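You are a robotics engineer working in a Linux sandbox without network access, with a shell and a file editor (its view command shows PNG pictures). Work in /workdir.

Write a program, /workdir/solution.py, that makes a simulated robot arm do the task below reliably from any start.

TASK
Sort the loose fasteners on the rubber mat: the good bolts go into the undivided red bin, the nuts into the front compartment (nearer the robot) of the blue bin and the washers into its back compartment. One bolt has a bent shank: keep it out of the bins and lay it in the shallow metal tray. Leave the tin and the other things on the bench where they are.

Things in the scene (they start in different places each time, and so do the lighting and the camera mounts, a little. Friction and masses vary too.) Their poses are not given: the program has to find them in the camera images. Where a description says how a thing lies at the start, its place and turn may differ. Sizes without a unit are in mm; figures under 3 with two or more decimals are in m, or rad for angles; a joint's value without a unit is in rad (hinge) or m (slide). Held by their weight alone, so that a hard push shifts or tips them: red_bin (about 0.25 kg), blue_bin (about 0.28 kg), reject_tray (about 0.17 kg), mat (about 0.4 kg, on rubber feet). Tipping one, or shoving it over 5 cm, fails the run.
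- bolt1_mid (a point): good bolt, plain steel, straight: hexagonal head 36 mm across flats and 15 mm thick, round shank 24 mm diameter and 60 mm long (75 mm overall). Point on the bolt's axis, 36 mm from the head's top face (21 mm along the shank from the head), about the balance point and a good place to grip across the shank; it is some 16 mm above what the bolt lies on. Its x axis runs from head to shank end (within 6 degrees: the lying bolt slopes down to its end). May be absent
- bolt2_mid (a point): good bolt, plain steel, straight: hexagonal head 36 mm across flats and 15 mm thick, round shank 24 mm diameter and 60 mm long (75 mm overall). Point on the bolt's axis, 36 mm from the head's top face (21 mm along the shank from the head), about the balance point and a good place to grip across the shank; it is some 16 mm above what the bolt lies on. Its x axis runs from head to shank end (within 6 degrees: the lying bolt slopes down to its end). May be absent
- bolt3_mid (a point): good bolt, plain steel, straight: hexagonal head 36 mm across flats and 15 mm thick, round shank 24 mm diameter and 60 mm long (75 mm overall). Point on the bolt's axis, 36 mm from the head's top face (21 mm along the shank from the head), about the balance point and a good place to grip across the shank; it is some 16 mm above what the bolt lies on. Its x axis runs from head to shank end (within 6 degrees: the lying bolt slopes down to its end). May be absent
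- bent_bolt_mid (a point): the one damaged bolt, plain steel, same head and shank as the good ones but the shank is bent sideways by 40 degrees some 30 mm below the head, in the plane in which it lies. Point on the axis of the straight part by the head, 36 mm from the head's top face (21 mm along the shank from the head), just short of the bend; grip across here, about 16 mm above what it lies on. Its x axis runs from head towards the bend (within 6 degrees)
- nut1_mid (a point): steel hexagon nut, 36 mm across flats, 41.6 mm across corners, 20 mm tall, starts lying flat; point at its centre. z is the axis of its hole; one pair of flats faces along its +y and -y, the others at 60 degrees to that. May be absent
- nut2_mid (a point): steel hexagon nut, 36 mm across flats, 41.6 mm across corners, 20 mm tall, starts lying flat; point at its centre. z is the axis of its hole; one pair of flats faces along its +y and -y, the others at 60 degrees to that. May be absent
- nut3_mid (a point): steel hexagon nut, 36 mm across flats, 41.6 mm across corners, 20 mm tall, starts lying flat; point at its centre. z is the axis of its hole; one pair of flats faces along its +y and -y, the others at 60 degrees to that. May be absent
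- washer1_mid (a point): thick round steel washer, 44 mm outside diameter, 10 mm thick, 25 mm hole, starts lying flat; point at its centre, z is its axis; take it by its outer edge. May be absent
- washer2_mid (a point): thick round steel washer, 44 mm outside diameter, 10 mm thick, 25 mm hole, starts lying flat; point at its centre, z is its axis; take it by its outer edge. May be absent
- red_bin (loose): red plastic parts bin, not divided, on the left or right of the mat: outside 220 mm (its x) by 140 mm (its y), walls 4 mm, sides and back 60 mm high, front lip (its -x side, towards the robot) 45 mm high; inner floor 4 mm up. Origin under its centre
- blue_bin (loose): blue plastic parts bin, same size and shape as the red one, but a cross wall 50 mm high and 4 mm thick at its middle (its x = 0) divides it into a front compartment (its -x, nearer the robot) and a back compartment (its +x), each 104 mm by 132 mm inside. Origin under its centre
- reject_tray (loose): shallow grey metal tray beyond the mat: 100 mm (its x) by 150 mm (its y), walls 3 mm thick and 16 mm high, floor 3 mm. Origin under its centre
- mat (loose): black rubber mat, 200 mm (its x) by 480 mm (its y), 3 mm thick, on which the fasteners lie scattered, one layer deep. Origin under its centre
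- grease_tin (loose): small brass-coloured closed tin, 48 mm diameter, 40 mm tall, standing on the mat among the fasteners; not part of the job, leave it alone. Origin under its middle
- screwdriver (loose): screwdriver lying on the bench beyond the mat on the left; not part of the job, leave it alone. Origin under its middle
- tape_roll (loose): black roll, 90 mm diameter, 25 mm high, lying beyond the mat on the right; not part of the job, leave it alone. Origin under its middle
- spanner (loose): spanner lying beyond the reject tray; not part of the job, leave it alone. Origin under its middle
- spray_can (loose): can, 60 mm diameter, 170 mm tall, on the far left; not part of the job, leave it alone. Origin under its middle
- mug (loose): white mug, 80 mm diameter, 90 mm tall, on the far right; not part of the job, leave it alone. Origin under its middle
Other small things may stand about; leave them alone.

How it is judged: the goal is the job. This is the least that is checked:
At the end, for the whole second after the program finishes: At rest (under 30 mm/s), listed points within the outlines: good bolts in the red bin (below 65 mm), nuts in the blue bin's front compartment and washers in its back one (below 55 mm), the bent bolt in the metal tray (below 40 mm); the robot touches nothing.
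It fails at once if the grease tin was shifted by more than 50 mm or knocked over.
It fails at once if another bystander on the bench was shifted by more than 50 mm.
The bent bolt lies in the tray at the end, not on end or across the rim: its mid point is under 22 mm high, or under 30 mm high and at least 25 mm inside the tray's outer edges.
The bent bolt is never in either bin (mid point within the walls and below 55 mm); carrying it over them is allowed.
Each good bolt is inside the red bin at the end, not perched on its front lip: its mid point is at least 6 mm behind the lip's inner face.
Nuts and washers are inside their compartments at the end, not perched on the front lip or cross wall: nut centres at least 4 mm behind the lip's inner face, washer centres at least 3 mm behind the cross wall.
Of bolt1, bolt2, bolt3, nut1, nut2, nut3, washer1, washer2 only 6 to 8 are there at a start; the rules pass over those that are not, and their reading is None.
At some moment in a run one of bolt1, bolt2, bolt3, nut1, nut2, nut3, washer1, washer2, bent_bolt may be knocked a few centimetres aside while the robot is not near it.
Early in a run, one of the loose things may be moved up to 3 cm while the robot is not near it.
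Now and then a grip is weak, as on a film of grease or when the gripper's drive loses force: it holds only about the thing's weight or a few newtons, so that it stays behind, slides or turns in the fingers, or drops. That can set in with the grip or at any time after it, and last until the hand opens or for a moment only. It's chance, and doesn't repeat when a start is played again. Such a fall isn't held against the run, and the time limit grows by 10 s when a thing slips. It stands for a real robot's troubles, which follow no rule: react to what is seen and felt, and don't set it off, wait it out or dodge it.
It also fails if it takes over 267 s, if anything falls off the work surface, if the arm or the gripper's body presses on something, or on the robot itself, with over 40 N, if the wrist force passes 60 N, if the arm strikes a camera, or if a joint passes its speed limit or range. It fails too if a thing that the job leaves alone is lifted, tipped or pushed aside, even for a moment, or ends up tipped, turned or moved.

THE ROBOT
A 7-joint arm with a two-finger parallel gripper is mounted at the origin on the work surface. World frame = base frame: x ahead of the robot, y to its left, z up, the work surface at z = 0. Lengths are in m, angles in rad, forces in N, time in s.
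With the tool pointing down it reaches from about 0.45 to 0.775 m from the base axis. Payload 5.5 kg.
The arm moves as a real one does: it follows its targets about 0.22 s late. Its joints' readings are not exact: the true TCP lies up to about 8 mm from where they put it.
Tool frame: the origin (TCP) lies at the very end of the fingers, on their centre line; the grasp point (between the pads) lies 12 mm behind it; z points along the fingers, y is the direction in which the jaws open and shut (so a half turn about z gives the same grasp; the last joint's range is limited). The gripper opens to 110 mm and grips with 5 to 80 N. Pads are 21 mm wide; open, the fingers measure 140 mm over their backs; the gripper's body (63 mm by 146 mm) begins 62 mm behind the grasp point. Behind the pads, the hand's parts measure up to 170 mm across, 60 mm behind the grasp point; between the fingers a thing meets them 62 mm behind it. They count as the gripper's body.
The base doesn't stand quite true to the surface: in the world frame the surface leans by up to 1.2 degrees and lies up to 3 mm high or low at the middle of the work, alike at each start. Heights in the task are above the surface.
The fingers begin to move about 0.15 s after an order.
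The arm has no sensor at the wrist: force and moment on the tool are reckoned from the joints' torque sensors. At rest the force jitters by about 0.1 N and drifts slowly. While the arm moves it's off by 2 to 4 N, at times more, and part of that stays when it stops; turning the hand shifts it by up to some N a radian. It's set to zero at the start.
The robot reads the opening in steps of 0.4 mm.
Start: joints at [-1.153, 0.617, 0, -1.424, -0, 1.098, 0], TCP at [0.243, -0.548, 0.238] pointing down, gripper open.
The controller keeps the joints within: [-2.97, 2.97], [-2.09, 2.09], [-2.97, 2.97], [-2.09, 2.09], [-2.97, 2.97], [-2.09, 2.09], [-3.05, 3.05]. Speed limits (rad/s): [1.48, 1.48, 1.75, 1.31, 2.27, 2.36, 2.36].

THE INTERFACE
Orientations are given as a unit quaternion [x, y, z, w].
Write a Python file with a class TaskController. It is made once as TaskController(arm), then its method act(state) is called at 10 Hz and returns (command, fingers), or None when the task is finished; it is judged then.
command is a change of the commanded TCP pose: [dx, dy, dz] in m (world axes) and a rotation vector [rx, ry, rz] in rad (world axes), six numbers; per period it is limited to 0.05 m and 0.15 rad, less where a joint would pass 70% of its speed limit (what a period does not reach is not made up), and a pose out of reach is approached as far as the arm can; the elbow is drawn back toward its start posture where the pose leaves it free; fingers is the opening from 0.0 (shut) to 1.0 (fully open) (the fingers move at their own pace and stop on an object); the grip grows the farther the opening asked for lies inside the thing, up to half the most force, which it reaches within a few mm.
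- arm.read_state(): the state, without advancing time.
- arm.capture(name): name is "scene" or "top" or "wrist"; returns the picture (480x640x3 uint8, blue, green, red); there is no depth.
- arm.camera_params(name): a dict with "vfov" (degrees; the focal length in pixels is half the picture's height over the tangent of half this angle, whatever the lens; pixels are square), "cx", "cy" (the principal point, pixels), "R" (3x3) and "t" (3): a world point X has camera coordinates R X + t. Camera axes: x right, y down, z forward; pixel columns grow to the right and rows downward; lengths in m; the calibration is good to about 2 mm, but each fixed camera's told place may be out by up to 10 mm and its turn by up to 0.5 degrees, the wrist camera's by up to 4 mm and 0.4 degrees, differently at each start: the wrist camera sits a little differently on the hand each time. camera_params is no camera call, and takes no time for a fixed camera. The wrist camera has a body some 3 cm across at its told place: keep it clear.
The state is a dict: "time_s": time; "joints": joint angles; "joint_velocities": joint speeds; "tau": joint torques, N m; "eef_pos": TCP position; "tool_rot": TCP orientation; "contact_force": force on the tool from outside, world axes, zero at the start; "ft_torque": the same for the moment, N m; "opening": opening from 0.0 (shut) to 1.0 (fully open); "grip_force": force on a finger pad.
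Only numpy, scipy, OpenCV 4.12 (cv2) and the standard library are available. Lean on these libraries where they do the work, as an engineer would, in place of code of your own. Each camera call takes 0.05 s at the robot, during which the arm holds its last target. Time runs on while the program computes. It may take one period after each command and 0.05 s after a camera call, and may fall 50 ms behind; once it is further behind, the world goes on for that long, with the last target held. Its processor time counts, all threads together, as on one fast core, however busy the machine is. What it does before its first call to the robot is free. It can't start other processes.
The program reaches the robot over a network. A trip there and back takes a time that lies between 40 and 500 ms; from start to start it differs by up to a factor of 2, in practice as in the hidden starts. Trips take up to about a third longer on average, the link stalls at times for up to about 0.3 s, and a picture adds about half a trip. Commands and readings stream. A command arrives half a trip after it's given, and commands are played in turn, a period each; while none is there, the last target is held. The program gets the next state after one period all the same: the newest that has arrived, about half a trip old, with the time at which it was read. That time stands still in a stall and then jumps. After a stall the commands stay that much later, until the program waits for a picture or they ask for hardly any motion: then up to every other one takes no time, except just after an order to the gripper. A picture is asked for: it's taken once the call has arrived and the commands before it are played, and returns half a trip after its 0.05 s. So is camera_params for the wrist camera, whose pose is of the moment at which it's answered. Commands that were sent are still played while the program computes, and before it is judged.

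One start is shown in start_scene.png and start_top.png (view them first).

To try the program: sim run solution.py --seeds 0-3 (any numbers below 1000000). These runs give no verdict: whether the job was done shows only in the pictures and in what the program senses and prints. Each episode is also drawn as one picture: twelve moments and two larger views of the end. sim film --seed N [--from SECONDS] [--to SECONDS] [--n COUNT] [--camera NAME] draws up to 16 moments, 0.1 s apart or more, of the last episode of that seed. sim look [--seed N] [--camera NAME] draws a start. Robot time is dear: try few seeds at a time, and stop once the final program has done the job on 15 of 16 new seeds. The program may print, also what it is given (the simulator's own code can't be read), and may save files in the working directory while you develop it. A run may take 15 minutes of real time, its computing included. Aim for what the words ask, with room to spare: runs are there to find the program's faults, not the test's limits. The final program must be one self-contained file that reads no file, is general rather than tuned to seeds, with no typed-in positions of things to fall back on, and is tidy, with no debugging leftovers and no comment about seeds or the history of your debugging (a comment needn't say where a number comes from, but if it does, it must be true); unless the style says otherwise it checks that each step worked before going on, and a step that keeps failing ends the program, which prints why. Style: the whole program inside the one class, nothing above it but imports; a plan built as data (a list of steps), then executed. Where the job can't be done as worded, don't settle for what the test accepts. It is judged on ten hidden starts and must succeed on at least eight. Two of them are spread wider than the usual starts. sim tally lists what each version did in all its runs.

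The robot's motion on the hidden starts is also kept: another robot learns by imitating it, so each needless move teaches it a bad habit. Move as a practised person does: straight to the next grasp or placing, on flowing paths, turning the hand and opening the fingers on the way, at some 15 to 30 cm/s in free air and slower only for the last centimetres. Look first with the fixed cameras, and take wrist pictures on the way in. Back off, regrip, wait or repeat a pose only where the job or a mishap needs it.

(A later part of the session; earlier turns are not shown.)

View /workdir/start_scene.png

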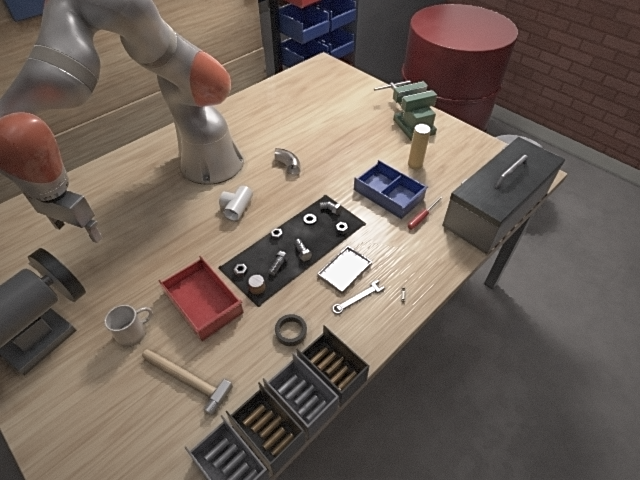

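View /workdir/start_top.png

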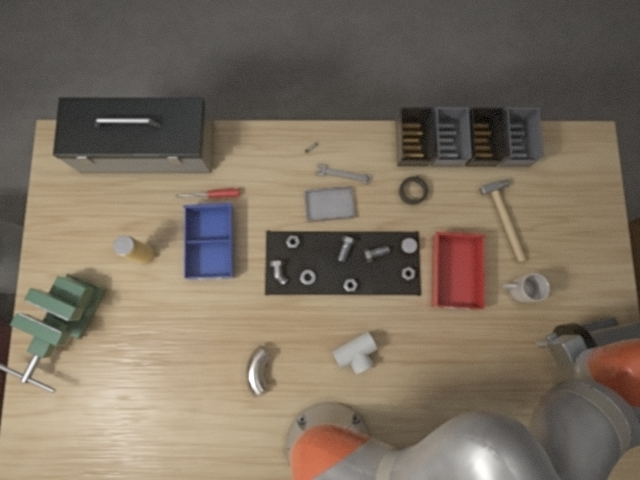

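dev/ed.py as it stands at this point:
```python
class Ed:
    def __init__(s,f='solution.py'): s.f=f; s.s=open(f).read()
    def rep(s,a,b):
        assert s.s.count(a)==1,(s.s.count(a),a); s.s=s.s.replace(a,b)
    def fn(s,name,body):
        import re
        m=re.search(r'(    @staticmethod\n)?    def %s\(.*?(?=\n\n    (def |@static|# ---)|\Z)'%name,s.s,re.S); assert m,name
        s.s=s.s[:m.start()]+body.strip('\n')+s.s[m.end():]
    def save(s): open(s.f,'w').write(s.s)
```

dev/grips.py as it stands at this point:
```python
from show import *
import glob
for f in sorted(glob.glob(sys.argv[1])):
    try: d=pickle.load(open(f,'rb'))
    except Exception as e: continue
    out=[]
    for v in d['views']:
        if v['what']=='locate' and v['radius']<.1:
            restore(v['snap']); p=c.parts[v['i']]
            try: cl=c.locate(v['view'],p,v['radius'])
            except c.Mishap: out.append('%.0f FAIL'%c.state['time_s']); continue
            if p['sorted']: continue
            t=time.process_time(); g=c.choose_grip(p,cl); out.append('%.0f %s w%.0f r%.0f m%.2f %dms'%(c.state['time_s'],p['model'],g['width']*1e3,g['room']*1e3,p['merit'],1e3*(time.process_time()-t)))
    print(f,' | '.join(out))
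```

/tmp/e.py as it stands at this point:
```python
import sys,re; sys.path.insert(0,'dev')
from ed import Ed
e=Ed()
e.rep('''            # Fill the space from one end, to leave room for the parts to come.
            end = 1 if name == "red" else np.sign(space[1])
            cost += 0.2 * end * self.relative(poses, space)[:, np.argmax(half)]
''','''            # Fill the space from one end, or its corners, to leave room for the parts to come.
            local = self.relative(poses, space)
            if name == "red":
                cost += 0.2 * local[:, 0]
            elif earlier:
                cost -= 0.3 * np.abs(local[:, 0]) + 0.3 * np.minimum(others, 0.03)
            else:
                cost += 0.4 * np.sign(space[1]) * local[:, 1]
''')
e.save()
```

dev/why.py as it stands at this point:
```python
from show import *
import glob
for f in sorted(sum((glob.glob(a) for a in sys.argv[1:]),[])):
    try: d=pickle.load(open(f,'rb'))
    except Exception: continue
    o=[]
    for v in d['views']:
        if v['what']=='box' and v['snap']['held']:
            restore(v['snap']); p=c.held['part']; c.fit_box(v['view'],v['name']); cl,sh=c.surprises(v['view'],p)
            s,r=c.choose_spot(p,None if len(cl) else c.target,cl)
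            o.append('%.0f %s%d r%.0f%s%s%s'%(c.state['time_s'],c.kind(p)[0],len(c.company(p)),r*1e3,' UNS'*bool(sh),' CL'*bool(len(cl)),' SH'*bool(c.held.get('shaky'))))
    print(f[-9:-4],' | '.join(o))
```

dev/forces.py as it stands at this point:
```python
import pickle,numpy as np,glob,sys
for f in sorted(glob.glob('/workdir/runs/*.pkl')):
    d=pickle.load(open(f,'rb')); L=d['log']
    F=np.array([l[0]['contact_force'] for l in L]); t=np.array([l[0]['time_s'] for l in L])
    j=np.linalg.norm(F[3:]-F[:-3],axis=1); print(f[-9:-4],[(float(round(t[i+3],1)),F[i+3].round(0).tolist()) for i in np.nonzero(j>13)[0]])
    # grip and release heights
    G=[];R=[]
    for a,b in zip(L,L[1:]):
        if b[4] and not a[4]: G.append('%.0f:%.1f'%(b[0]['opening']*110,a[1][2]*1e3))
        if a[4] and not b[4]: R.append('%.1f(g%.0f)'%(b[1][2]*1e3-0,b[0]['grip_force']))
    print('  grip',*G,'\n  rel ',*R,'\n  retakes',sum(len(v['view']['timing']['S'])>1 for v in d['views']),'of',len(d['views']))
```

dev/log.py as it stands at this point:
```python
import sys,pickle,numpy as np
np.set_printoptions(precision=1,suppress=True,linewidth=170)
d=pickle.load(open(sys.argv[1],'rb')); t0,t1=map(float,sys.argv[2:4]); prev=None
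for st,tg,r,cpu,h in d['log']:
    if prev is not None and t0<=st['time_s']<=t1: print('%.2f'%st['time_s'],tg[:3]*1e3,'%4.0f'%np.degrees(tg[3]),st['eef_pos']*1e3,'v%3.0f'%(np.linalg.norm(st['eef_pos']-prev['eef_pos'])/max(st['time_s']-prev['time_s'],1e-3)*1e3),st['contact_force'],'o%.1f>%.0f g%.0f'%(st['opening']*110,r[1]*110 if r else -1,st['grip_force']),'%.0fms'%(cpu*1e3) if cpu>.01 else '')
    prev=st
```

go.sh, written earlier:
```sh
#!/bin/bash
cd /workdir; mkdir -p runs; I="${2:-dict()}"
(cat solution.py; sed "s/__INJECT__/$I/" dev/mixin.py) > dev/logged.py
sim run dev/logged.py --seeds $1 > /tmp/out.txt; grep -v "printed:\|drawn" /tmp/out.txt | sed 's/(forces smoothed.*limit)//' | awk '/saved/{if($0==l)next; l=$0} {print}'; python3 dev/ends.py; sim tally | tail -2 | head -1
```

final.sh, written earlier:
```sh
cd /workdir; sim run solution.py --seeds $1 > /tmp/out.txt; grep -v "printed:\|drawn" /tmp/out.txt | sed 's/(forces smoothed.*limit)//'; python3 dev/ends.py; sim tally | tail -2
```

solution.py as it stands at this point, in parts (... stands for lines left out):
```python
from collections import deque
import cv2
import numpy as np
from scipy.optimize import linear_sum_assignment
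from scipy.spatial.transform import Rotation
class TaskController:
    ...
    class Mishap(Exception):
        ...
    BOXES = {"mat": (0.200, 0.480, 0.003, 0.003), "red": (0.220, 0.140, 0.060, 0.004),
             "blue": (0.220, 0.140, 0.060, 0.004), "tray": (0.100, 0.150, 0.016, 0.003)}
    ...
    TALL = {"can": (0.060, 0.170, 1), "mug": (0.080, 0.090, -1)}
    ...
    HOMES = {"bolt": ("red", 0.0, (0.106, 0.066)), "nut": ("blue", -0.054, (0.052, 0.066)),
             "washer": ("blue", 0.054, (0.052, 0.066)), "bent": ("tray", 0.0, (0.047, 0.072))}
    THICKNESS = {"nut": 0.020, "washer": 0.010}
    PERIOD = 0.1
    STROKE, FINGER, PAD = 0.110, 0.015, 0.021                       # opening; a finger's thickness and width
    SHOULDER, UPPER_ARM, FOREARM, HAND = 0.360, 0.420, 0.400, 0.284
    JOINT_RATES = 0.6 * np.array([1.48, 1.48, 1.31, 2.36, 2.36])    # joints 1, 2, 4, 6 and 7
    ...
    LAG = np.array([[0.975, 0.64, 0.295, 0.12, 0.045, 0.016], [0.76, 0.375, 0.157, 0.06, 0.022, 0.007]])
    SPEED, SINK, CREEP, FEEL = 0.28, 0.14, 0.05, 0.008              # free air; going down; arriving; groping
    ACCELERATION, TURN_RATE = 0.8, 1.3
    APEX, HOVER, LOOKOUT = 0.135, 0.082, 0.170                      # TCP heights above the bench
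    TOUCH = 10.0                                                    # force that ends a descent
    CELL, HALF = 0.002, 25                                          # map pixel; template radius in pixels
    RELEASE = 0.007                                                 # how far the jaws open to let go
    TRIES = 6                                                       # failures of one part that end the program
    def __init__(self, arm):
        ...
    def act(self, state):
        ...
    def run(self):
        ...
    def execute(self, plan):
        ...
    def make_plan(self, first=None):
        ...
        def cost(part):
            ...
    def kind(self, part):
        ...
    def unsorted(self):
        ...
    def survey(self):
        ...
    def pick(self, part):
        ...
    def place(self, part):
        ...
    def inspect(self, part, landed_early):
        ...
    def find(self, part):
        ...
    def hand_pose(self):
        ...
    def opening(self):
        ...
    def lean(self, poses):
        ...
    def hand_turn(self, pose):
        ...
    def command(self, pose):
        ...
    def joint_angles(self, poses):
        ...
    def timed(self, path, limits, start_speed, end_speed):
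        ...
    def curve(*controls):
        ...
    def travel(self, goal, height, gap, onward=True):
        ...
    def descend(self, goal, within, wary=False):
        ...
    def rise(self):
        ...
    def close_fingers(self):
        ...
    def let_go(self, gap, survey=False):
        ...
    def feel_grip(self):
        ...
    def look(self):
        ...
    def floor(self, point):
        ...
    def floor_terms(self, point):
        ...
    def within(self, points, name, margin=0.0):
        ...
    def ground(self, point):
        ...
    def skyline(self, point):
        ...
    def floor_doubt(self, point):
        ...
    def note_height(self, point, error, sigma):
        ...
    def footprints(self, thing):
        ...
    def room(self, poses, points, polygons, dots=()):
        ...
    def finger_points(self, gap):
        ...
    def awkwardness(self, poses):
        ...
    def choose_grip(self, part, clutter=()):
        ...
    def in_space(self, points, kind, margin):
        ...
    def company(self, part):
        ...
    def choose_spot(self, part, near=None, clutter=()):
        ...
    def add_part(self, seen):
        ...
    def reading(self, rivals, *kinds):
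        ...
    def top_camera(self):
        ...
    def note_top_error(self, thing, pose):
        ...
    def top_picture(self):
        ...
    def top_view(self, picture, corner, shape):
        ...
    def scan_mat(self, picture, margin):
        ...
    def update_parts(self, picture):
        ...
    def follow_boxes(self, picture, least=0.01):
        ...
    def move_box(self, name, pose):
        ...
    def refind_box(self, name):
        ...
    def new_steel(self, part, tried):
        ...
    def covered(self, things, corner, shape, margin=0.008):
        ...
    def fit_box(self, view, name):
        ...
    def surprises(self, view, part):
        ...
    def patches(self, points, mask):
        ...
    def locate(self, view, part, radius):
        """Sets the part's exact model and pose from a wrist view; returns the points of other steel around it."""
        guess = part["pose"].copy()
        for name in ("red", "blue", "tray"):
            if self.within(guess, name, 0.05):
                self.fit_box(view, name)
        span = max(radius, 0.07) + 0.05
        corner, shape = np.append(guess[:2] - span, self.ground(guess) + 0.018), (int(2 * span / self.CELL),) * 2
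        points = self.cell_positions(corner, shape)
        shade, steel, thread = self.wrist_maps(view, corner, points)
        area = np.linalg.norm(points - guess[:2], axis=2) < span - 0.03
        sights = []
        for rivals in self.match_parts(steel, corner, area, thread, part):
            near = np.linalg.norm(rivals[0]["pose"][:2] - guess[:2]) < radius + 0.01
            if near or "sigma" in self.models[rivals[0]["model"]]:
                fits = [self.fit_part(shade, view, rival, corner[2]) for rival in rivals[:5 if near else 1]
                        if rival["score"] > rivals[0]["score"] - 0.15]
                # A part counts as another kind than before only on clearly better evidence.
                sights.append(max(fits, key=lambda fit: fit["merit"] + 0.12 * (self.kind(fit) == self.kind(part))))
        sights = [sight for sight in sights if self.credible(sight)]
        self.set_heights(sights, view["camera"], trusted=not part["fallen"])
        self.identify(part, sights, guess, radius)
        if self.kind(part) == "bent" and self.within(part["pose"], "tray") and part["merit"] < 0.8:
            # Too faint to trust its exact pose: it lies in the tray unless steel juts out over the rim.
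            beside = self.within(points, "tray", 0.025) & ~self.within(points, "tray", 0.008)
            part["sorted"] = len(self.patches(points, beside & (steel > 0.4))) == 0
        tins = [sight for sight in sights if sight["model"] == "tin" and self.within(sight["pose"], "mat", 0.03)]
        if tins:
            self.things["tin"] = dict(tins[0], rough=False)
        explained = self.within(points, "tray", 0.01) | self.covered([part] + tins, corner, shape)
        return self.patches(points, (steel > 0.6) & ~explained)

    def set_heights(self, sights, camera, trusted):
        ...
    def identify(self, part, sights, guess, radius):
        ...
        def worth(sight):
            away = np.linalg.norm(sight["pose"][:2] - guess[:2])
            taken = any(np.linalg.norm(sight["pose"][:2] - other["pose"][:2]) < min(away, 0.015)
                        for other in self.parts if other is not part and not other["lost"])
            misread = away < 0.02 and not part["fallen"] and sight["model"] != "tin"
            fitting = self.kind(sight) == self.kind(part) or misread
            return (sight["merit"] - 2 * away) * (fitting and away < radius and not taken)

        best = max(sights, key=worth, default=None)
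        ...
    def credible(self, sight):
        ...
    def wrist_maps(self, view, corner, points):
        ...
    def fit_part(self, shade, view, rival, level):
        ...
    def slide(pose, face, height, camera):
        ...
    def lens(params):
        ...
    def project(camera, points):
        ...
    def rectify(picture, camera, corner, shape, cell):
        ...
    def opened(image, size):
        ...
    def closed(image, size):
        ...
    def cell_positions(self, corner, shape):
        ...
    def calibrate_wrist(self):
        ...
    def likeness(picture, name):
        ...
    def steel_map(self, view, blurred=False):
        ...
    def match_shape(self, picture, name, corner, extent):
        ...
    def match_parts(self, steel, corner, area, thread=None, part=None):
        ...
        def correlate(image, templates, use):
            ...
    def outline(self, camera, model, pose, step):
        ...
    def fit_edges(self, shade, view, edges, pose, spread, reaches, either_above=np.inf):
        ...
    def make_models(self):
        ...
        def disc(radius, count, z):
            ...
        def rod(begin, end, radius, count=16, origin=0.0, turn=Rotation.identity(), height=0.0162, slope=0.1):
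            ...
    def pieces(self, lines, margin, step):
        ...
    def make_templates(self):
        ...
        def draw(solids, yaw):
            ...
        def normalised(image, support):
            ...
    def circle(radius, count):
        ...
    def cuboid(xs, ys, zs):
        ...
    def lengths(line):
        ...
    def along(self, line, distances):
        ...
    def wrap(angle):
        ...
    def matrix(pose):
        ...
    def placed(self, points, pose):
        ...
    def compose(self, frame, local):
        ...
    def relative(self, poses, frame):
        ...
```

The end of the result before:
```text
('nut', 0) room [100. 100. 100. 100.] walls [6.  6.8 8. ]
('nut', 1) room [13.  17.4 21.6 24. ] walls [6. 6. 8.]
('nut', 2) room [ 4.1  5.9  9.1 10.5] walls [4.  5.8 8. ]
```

```bash
cd /workdir && export OPENBLAS_NUM_THREADS=1; awk 'length>120{print NR": "$0}' solution.py; sed -n '/def place/,/def find/p;/def close_fingers/,/def feel_grip/p' solution.py; bash dev/final.sh 104-107
```

View /workdir/pics/ends.png

```text
    def place(self, part):
        """Carries the part to a free spot of its container, lowers it and lets go."""
        name = self.HOMES[self.kind(part)][0]
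        box = self.things[name]
        spot, _ = self.choose_spot(part)
        offset = self.relative(spot, box["pose"])
        yield from self.travel(spot, self.HOVER + 0.005, 0.0)
        view = yield from self.look()
        if not self.fit_box(view, name):
            self.refind_box(name)
            raise self.Mishap("the wrist camera does not show its container")
        if np.linalg.norm((self.compose(box["pose"], offset) - spot)[[0, 1, 3]] * (1, 1, 0.15)) > 0.04:
            raise self.Mishap("its container is not where it was")
        clutter, unsettled = self.surprises(view, part)
        spot, room = self.choose_spot(part, None if len(clutter) else self.compose(box["pose"], offset), clutter)
        short = yield from self.descend(spot, 0.006, wary=unsettled or room < 0.003 or self.held["shaky"])
        if name != "tray" and short > 0.004 and self.target[2] - self.floor(spot) > 0.050:
            raise self.Mishap("it landed on the rim")
        part.update(pose=self.compose(self.target, self.held["pose"]), sorted=True, rough=False)
        part["pose"][2] = self.ground(part["pose"]) + short
        gap, self.held = self.held["width"] + self.RELEASE, None
        yield from self.let_go(gap, survey=name != "tray")
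        if name == "tray":
            yield from self.inspect(part, landed_early=short > 0.004)

    def inspect(self, part, landed_early):
        """Checks on the way up that the part lies well within the tray, whose low rim it could lie across."""
        yield from self.travel(self.target, self.HOVER + 0.03, 0.07, onward=False)
        view = yield from self.look()
        part.update(sorted=False, fallen=landed_early, merit=0.1)
        try:
            self.locate(view, part, 0.06)
        except self.Mishap:
            if landed_early:
                raise
        if not landed_early and part["merit"] < 0.9:
            # Steel on steel can be too faint to see, but the part was felt all the way down.
            part.update(sorted=True, lost=False)
        if not part["sorted"]:
            part["fallen"] = True
            raise self.Mishap("it does not lie properly in the tray")

    def find(self, part):
    def close_fingers(self):
        """Shuts the fingers until they press on something or meet; meanwhile the top camera checks the containers."""
        self.gap, before = 0.0, np.inf
        yield from self.command(self.target)
        self.follow_boxes(self.top_picture())
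        self.state = self.arm.read_state()
        for _ in range(15):
            force, stopped = self.state["grip_force"], abs(self.opening() - before) < 0.001
            if force > 25 or (force > 1 and stopped) or self.opening() < 0.002:
                return
            before = self.opening()
            yield from self.command(self.target)

    def let_go(self, gap, survey=False):
        """Opens the fingers; the top camera can check the mat while they move."""
        self.gap = gap
        yield from self.command(self.target)
        if survey:
            picture = self.top_picture()
            self.follow_boxes(picture)
            self.update_parts(picture)
            self.state = self.arm.read_state()
        for _ in range(15):
            if self.opening() > gap - 0.004:
                return
            yield from self.command(self.target)

    def feel_grip(self):
    def placed(self, points, pose):
        """Points given in the frame `pose`, in world coordinates."""
        return points @ self.matrix(pose)[:3, :3].T + pose[:3]

    def compose(self, frame, local):
        """A pose given in `frame`, in world coordinates."""
        return np.append(self.placed(np.array(local[:3]), frame), frame[3] + local[3])

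    def relative(self, poses, frame):
        """World poses, or just their leading coordinates, as seen from `frame`."""
        local = poses - frame[:np.shape(poses)[-1]]
        local[..., :2] = local[..., :2] @ self.matrix(frame)[:2, :2]
        return local
seed 104: ran (55.15 s, 0.53 s of it while the program computed)
  peaks : {'wrist_N': 32.02, 'joint_speed': 0.59}
    Done: 7 parts sorted.
seed 105: ran (63.78 s, 1.27 s of it while the program computed)
  peaks : {'wrist_N': 12.08, 'joint_speed': 0.59}
    45.8 s, pick nut: the wrist camera does not show it.
    Done: 8 parts sorted.
seed 106: ran (61.05 s, 0.88 s of it while the program computed)
  peaks : {'wrist_N': 5.94, 'joint_speed': 0.56}
    41.8 s, pick bolt: the wrist camera does not show it.
    44.5 s, pick bolt: the wrist camera does not show it.
    Done: 7 parts sorted.
seed 107: ran (69.1 s, 0.87 s of it while the program computed)
  peaks : {'wrist_N': 6.62, 'joint_speed': 0.56}
    Done: 9 parts sorted.
4 run
version 17, dev/logged.py: 3 runs, on seeds 16,77,79; peak wrist force 26 N, highest fall 4 mm, largest shift of a thing to be left alone 0 mm
version 18, solution.py as it stands: 4 runs, on seeds 104-107; peak wrist force 32 N, highest fall 4 mm, largest shift of a thing to be left alone 12 mm
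```

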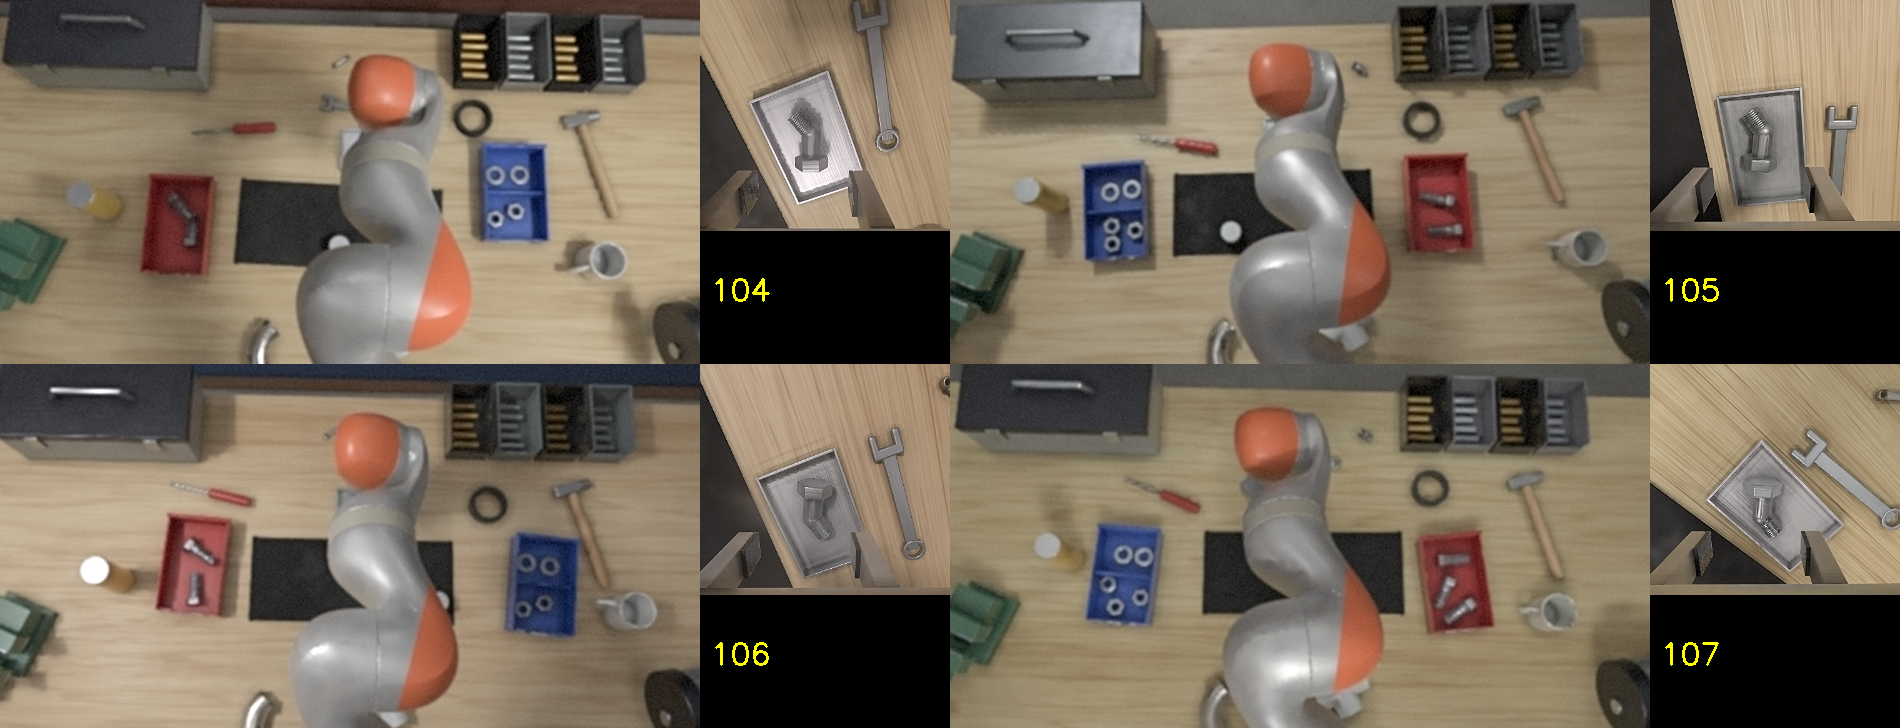

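```bash
cd /workdir; for s in 104 105 106 107; do sim film --seed $s --from 0 --to 52 --n 16 --camera top; done
```

```text
picture: /workdir/pics/part_14_104.png
picture: /workdir/pics/part_15_105.png
picture: /workdir/pics/part_16_106.png
picture: /workdir/pics/part_17_107.png
```

```bash
cd /workdir; python3 - <<'E'
import cv2,numpy as np
A=[]
for k,s in zip(range(14,18),range(104,108)):
    im=cv2.imread(f'pics/part_{k}_{s}.png'); h,w=im.shape[0]//4,im.shape[1]//4
    T=[im[r*h:(r+1)*h,c*w:(c+1)*w][int(.28*h):int(.78*h),int(.15*w):int(.9*w)] for r in range(4) for c in range(4)]
    T=[cv2.resize(t,(330,165),interpolation=cv2.INTER_CUBIC) for t in T]+[np.zeros((165,330,3),np.uint8)]*2
    A+=[np.hstack(T[i:i+6]) for i in (0,6,12)]
cv2.imwrite('pics/a.png',np.vstack(A))
E
```

View /workdir/pics/a.png

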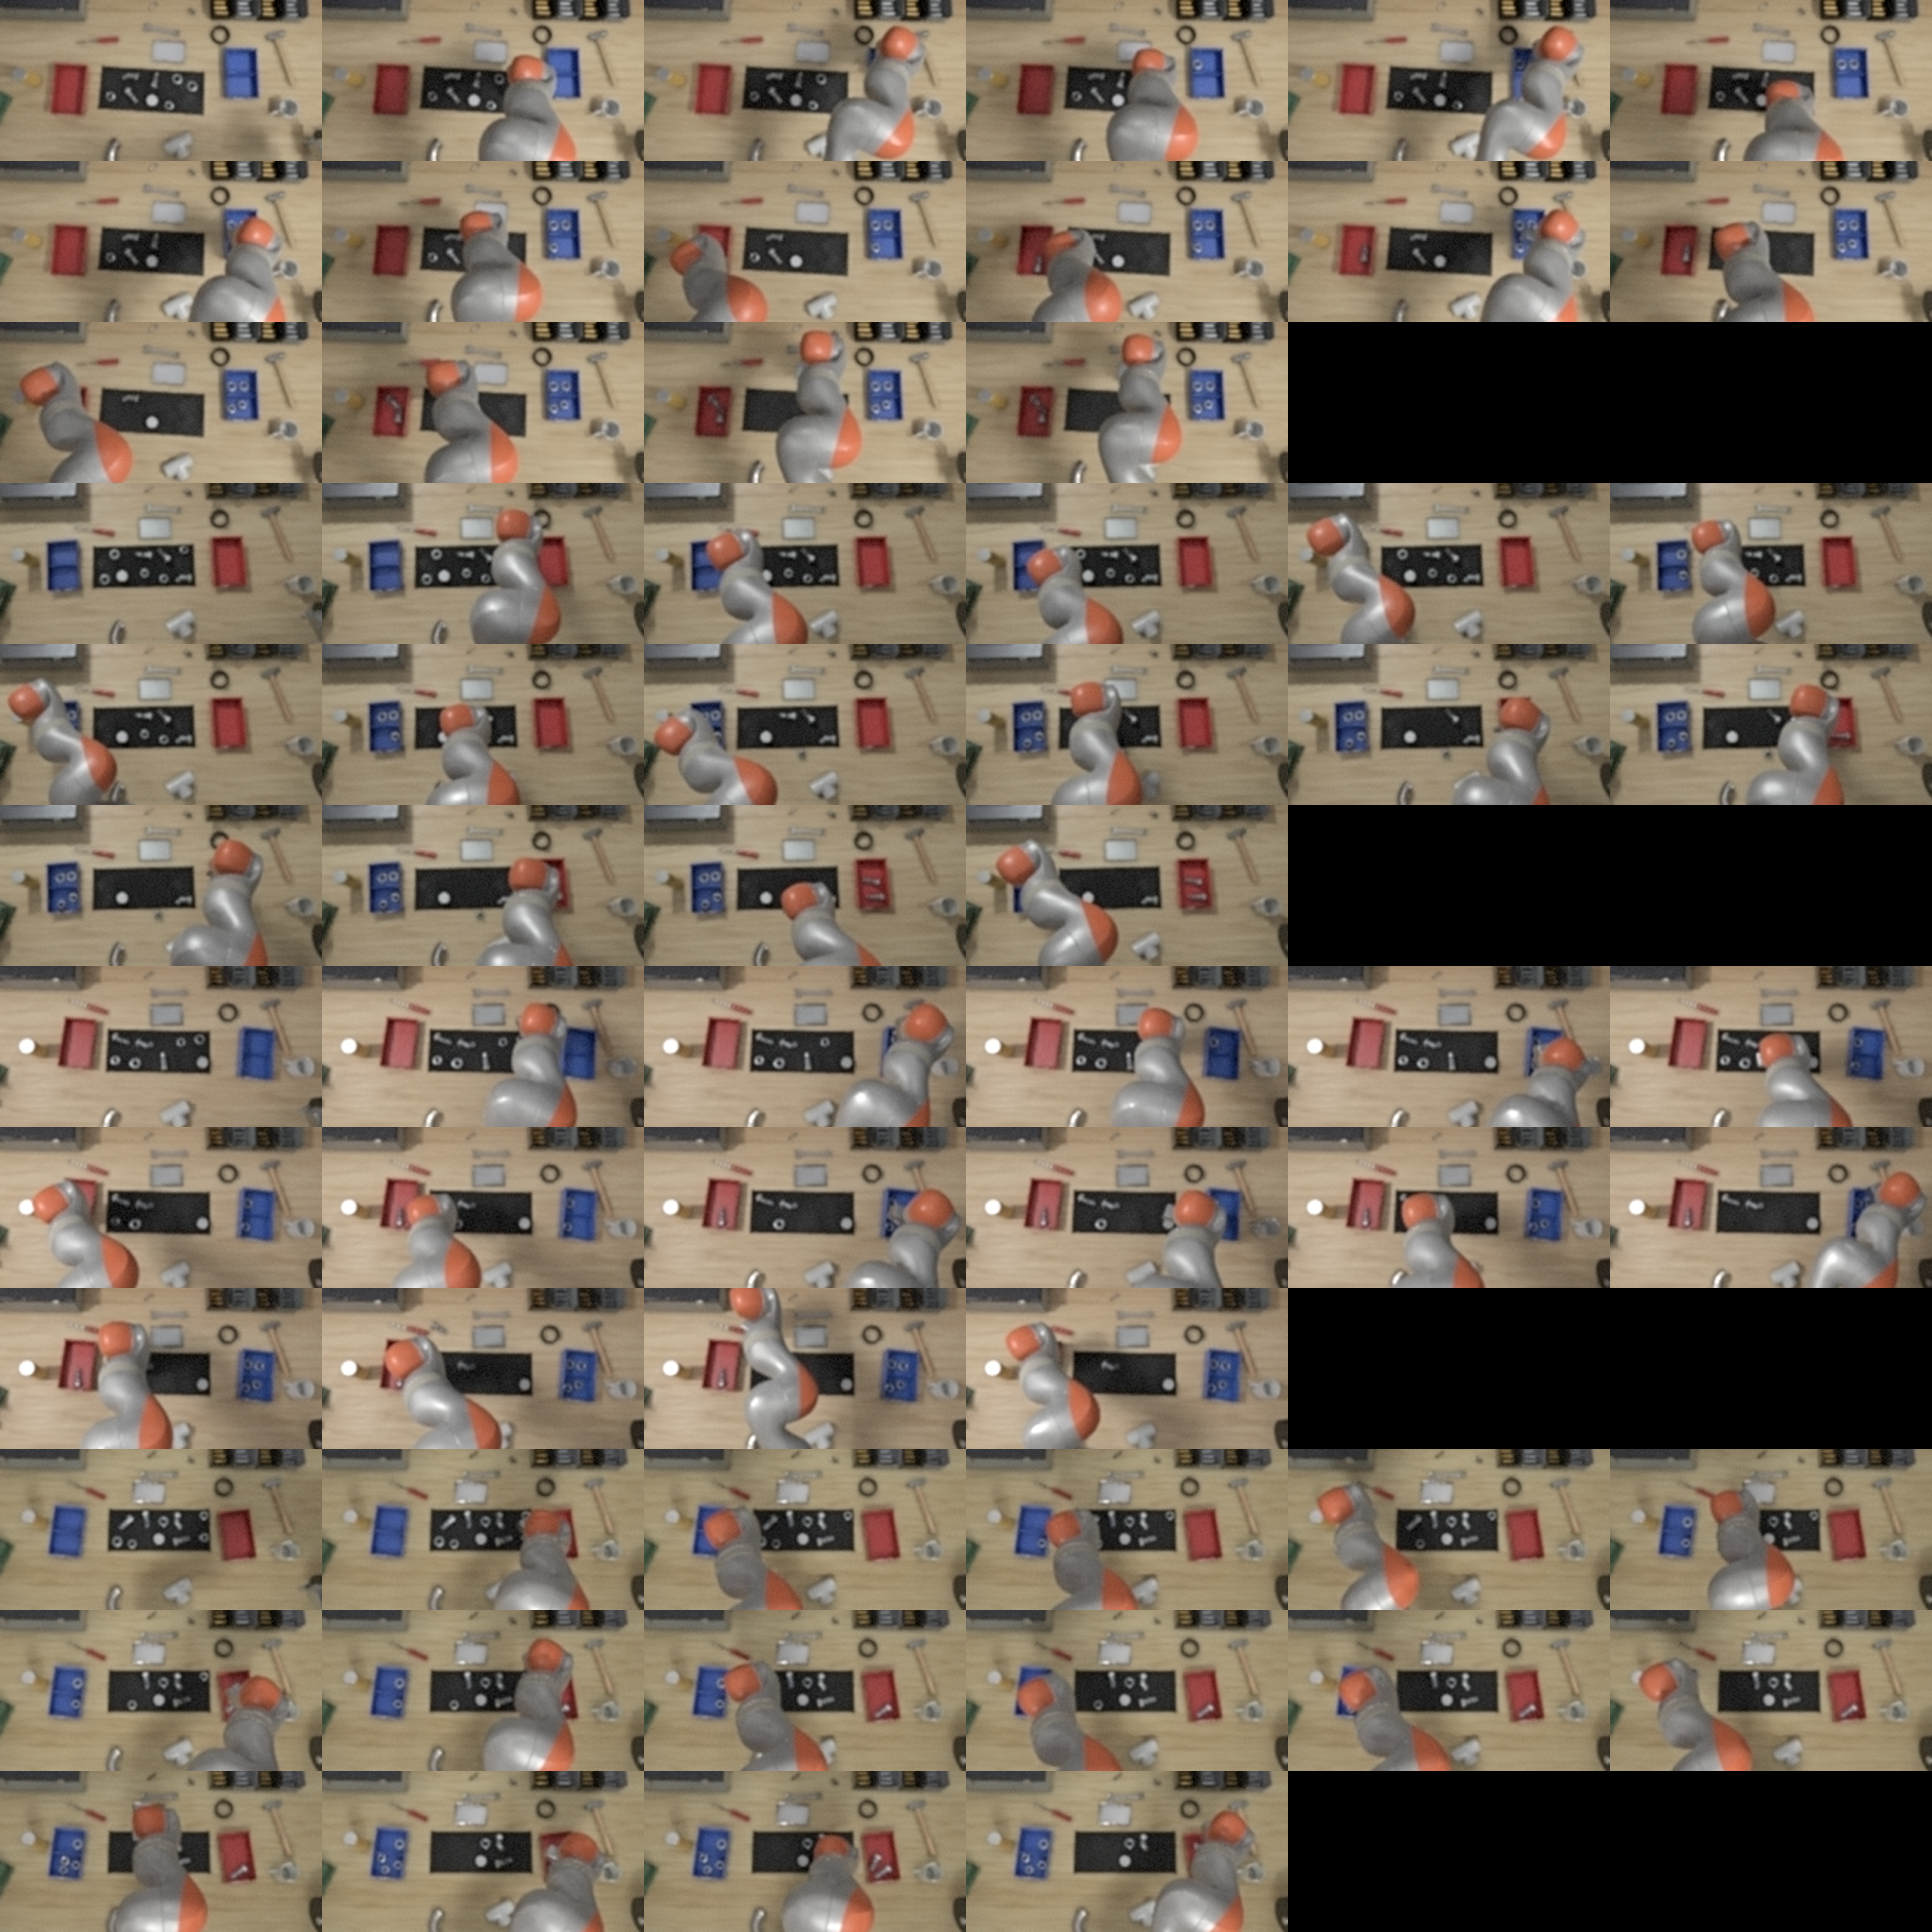

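```bash
cd /workdir; sim film --seed 106 --from 41 --to 50 --n 16 --camera wrist; for t in 38 41 45 56; do sim film --seed 106 --from $t --to $((t+1)) --n 2 --camera top; done; python3 - <<'E'
import cv2,numpy as np
A=[]
for k in range(19,23):
    im=cv2.imread(f'pics/part_{k}_106.png'); print(im.shape); w=im.shape[1]//2
    for j in (0,1): A.append(cv2.resize(im[:,j*w:(j+1)*w][int(.3*450):int(.6*450),int(.25*w):int(.55*w)],(300,225),interpolation=cv2.INTER_CUBIC))
a=cv2.imread('pics/part_18_106.png'); cv2.imwrite('pics/a.png',np.vstack([a,np.hstack(A[:4]),np.hstack(A[4:])]))
E
```

View /workdir/pics/a.png

```text
picture: /workdir/pics/part_18_106.png
picture: /workdir/pics/part_19_106.png
picture: /workdir/pics/part_20_106.png
picture: /workdir/pics/part_21_106.png
picture: /workdir/pics/part_22_106.png
(450, 1200, 3)
(450, 1200, 3)
(450, 1200, 3)
(450, 1200, 3)
```

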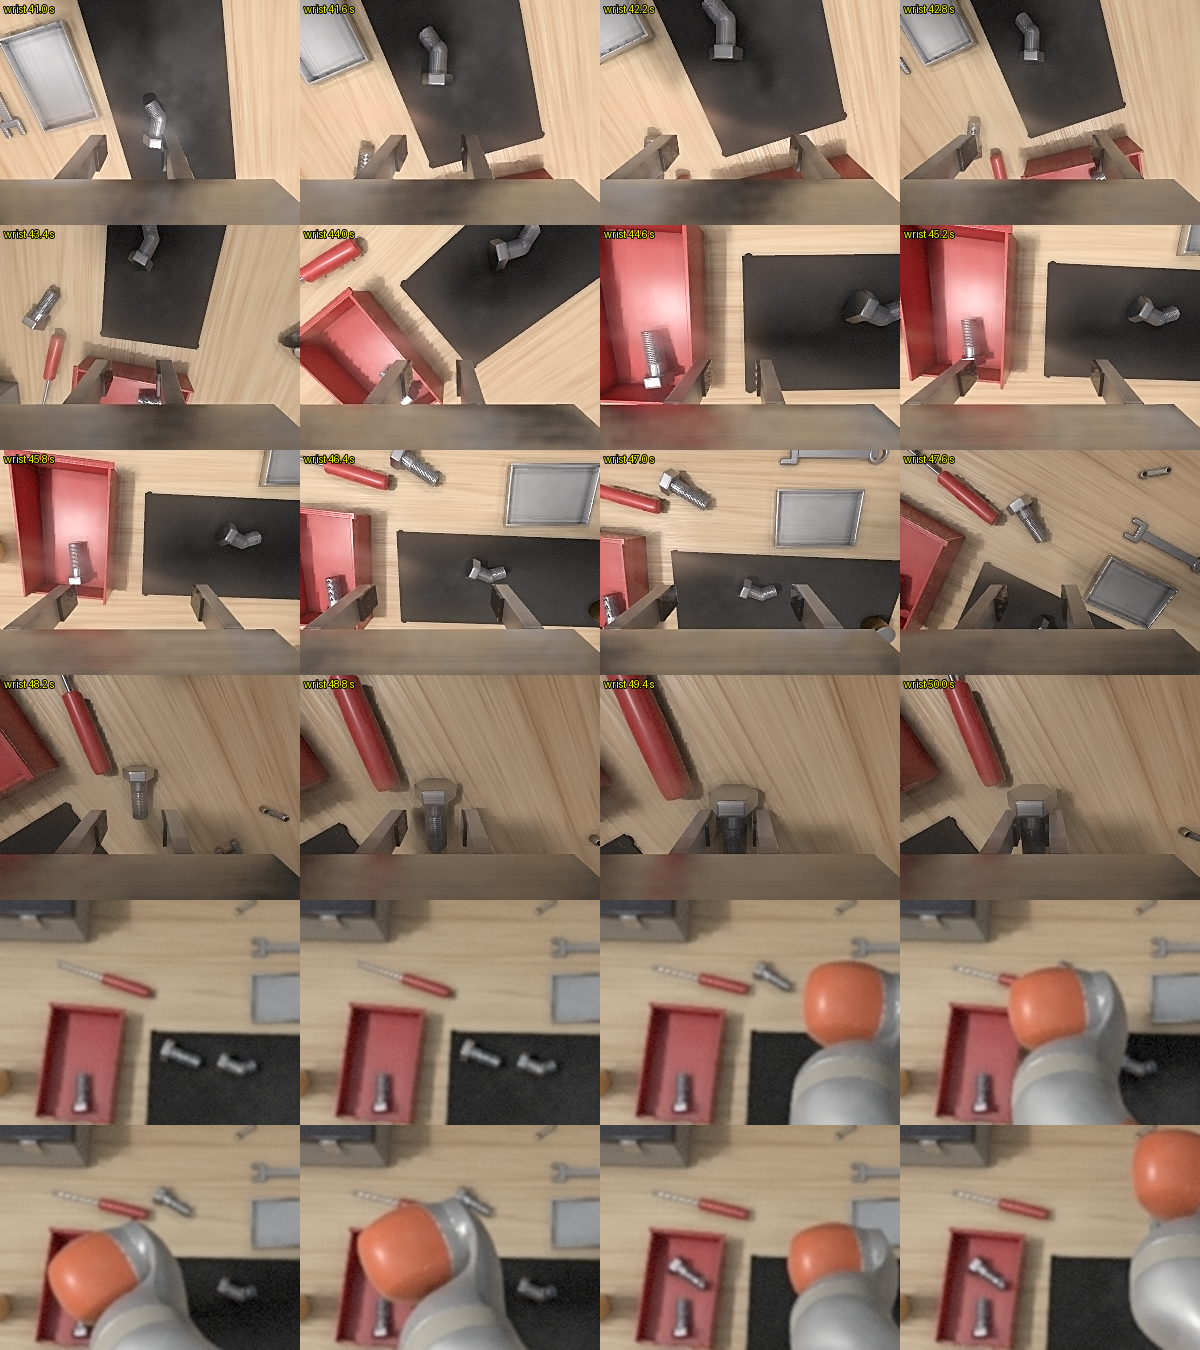

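```bash
cd /workdir && export OPENBLAS_NUM_THREADS=1; cat > /tmp/e.py <<'E'
import sys,re; sys.path.insert(0,'dev')
from ed import Ed
e=Ed()
e.rep('''            fitting = self.kind(sight) == self.kind(part) or misread
            return (sight["merit"] - 2 * away) * (fitting and away < radius and not taken)
''','''            fitting = self.kind(sight) == self.kind(part) or misread
            reachable = part["fallen"] or not any(self.within(sight["pose"], name) for name in ("red", "blue"))
            return (sight["merit"] - 2 * away) * (fitting and reachable and away < radius and not taken)
''')
e.rep('''        return self.patches(points, (steel > 0.6) & ~explained)
''','''        return self.patches(points, ((steel > 0.6) | self.bystanders(view, corner, points)) & ~explained)

    def bystanders(self, view, corner, points):
        """Map cells of the open bench that a wrist view shows to be red or black instead of wooden."""
        shown = np.maximum(view["picture"], 1) * (1 - view["hidden"][..., None])
        flat = self.rectify(shown, view["camera"], corner, points.shape[:2], self.CELL)
        value = flat.max(2)
        odd = (self.likeness(flat, "deep red") > 0.5) | (value < 0.3 * np.percentile(value, 95))
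        boxes = np.any([self.within(points, name, 0.035 if name in ("red", "blue") else 0.015)
                        for name in self.BOXES], axis=0)
        return odd & ~boxes & (cv2.erode(value, np.ones((5, 5))) > 0)
''')
e.rep("returns the points of other steel around it.","returns the points of what else lies around it.")
e.save()
E
python3 dev/grips.py 'old/*.pkl' > /tmp/g0.txt; python3 /tmp/e.py; python3 dev/grips.py 'old/*.pkl' > /tmp/g1.txt; python3 - <<'E'
import re
for a,b in zip(open('/tmp/g0.txt'),open('/tmp/g1.txt')):
    for x,y in zip(*(re.sub(r' \d+ms','',l.strip()).split(' | ') for l in (a,b))):
        if x!=y: print(a[:16],x,'->',y)
E
awk 'length>120{print NR": "$0}' solution.py; bash dev/final.sh 108-111
```

View /workdir/pics/ends.png

```text
old/r_47076.pkl  53 bent 0 w24 r100 m0.91 -> 53 bent 0 w24 r82 m0.91
seed 108: stopped at 49.58 s: the force at the wrist passed 60 N (49.58 s, 0.83 s of it while the program computed)
  peaks : {'wrist_N': 60.56, 'joint_speed': 0.58}
seed 109: ran (62.63 s, 0.62 s of it while the program computed)
  peaks : {'wrist_N': 14.17, 'joint_speed': 0.58}
    55.1 s, place bent: it slipped from the fingers.
    Done: 8 parts sorted.
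seed 110: ran (66.9 s, 0.65 s of it while the program computed)
  peaks : {'wrist_N': 8.01, 'joint_speed': 0.54}
    Done: 8 parts sorted.
seed 111: ran (78.38 s, 0.95 s of it while the program computed)
  peaks : {'wrist_N': 5.91, 'joint_speed': 0.6}
    28.0 s, place washer: it slipped from the fingers.
    55.9 s, place bolt: it slipped from the fingers.
    Done: 9 parts sorted.
4 run
version 18, solution.py: 4 runs, on seeds 104-107; peak wrist force 32 N, highest fall 4 mm, largest shift of a thing to be left alone 12 mm
version 19, solution.py as it stands: 4 runs, on seeds 108-111; peak wrist force 61 N, highest fall 6 mm, largest shift of a thing to be left alone 0 mm
```

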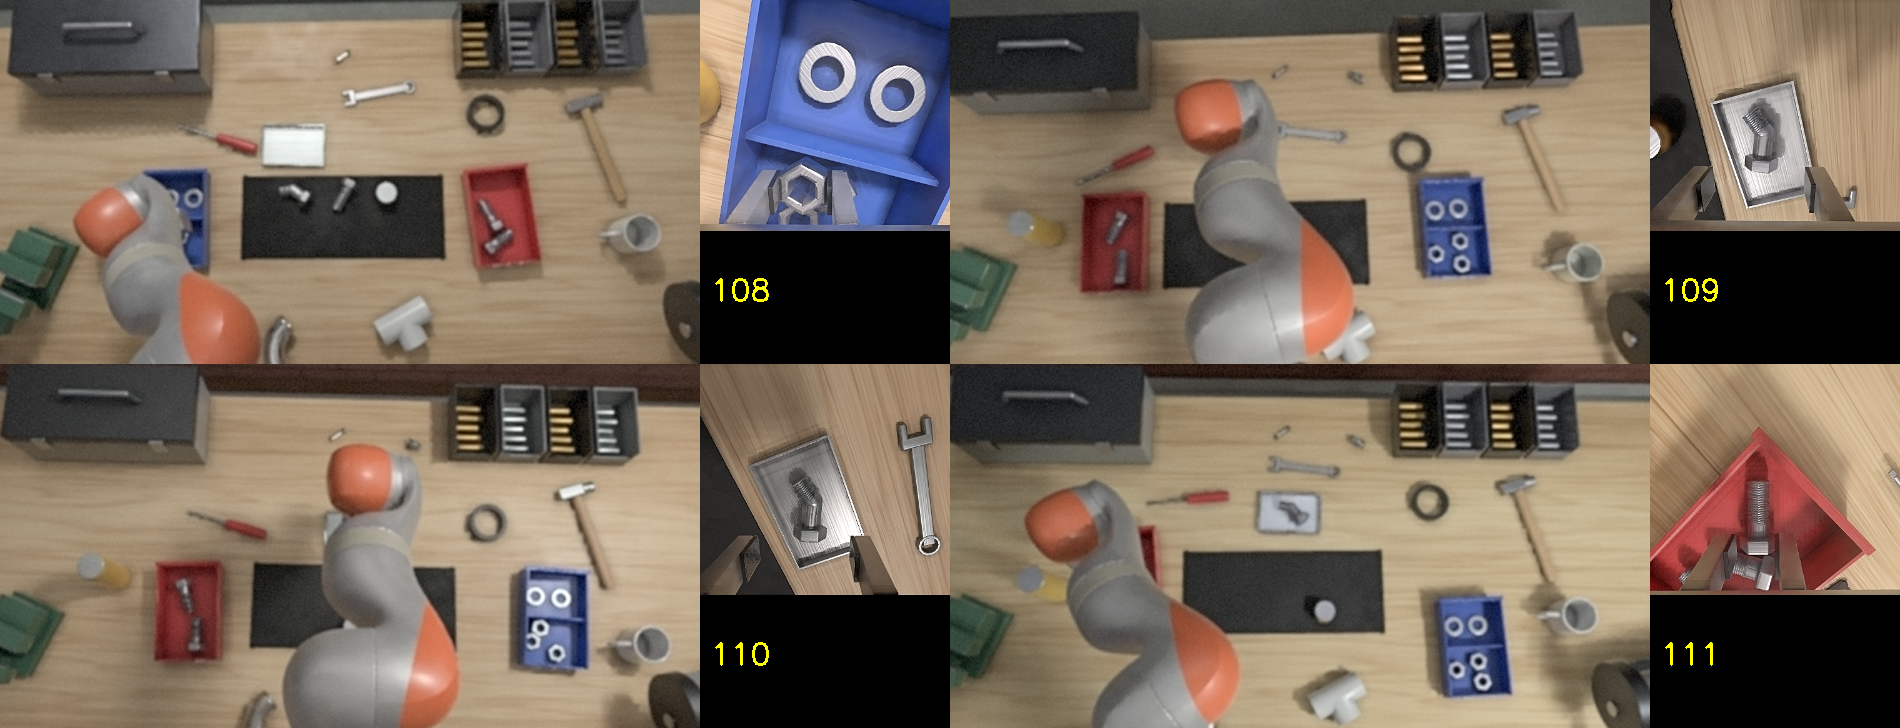

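```bash
cd /workdir && export OPENBLAS_NUM_THREADS=1; sim film --seed 108 --from 48.2 --to 49.58 --n 8 --camera wrist; mv runs/*.pkl old/; dev/go.sh 108; python3 dev/why.py 'runs/*.pkl';  python3 dev/forces.py 'runs/*.pkl'; python3 dev/log.py runs/*.pkl 48 50
```

View /workdir/pics/part_23_108.png

```text
picture: /workdir/pics/part_23_108.png
seed 108: stopped at 53.28 s: the force at the wrist passed 60 N (53.28 s, 1.16 s of it while the program computed)
  peaks : {'wrist_N': 60.85, 'joint_speed': 0.58}
    saved /workdir/runs/r_52317.pkl
    33.5 s, place washer: it slipped from the fingers.
1 run
version 19, solution.py as it stands: 4 runs, on seeds 108-111; peak wrist force 61 N, highest fall 6 mm, largest shift of a thing to be left alone 0 mm
52317 38 w0 r100 | 45 w1 r15 | 52 n2 r9
52317 [(50.5, [-1.0, -5.0, -5.0]), (53.1, [-3.0, 4.0, 27.0]), (53.2, [-1.0, 7.0, 59.0])]
  grip 35:20.3 23:14.7 23:16.4 35:20.8 43:12.6 43:12.6 43:13.6 35:20.8 
  rel  24.8(g14) 25.1(g16) 24.3(g16) 30.3(g15) 89.8(g0) 17.9(g22) 19.6(g18) 41.5(g35) 
  retakes 1 of 5
48.02 [458.4 122.9 124.9]   69 [484.3 211.8 136. ] v272 [-1.5 -2.1  0.9] o55.9>56 g0 
48.12 [453.7 106.1 119.1]   69 [477.1 185.8 134.1] v271 [-1.6 -3.6 -0.6] o55.9>56 g0 
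48.23 [450.   92.6 111.3]   70 [470.3 161.4 131.3] v255 [-1.2 -5.5  0.8] o55.9>56 g0 
48.33 [447.4  83.2 101.2]   70 [464.1 139.5 127.6] v230 [-1.7 -5.8 -0.8] o55.9>56 g0 
48.42 [446.1  78.3  88.4]   70 [458.6 120.6 122.6] v203 [-1.5 -4.  -0.6] o55.9>56 g0 
48.52 [445.7  77.8  76.9]   71 [454.1 104.8 116. ] v177 [-1.8 -5.2 -1. ] o55.9>56 g0 64ms
48.83 [445.3  77.4  64.3]   72 [446.8  80.6  92. ] v113 [-0.7 -3.2  0.5] o55.9>56 g0 
48.93 [445.3  77.3  51.9]   72 [446.4  79.1  88.2] v 40 [-0.9 -4.3  1.4] o55.9>56 g0 
49.03 [445.3  77.3  42. ]   72 [446.1  78.3  81.1] v 71 [-1.2 -3.3  1.8] o55.9>56 g0 
49.12 [445.3  77.3  34.7]   72 [445.8  77.8  72.2] v 98 [-1.4 -3.7 -1.3] o55.9>56 g0 
49.23 [445.3  77.3  29.3]   72 [445.6  77.5  60.1] v111 [-1.5 -4.8 -0.2] o55.9>56 g0 
49.33 [445.3  77.3  24.8]   72 [445.5  77.4  49.7] v104 [-1.6 -4.6 -0.1] o55.9>56 g0 
49.42 [445.3  77.3  20.8]   72 [445.4  77.4  41.6] v 88 [-2.2 -5.7 -0.4] o55.9>56 g0 
49.52 [445.3  77.3  20.8]   72 [445.4  77.4  34.7] v 69 [-0.8 -4.4  0.5] o55.9>56 g0 
49.62 [445.3  77.3  20.8]   72 [445.3  77.4  29.3] v 54 [-1.2 -3.3  0.2] o55.9>56 g0 
49.73 [445.3  77.3  20.8]   72 [445.3  77.4  24.8] v 41 [-2.2 -3.5  1.3] o55.9>0 g0 
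49.83 [445.3  77.3  20.8]   72 [445.2  77.3  22.5] v 24 [-1.4 -3.2  1.2] o55.9>0 g0 22ms
```

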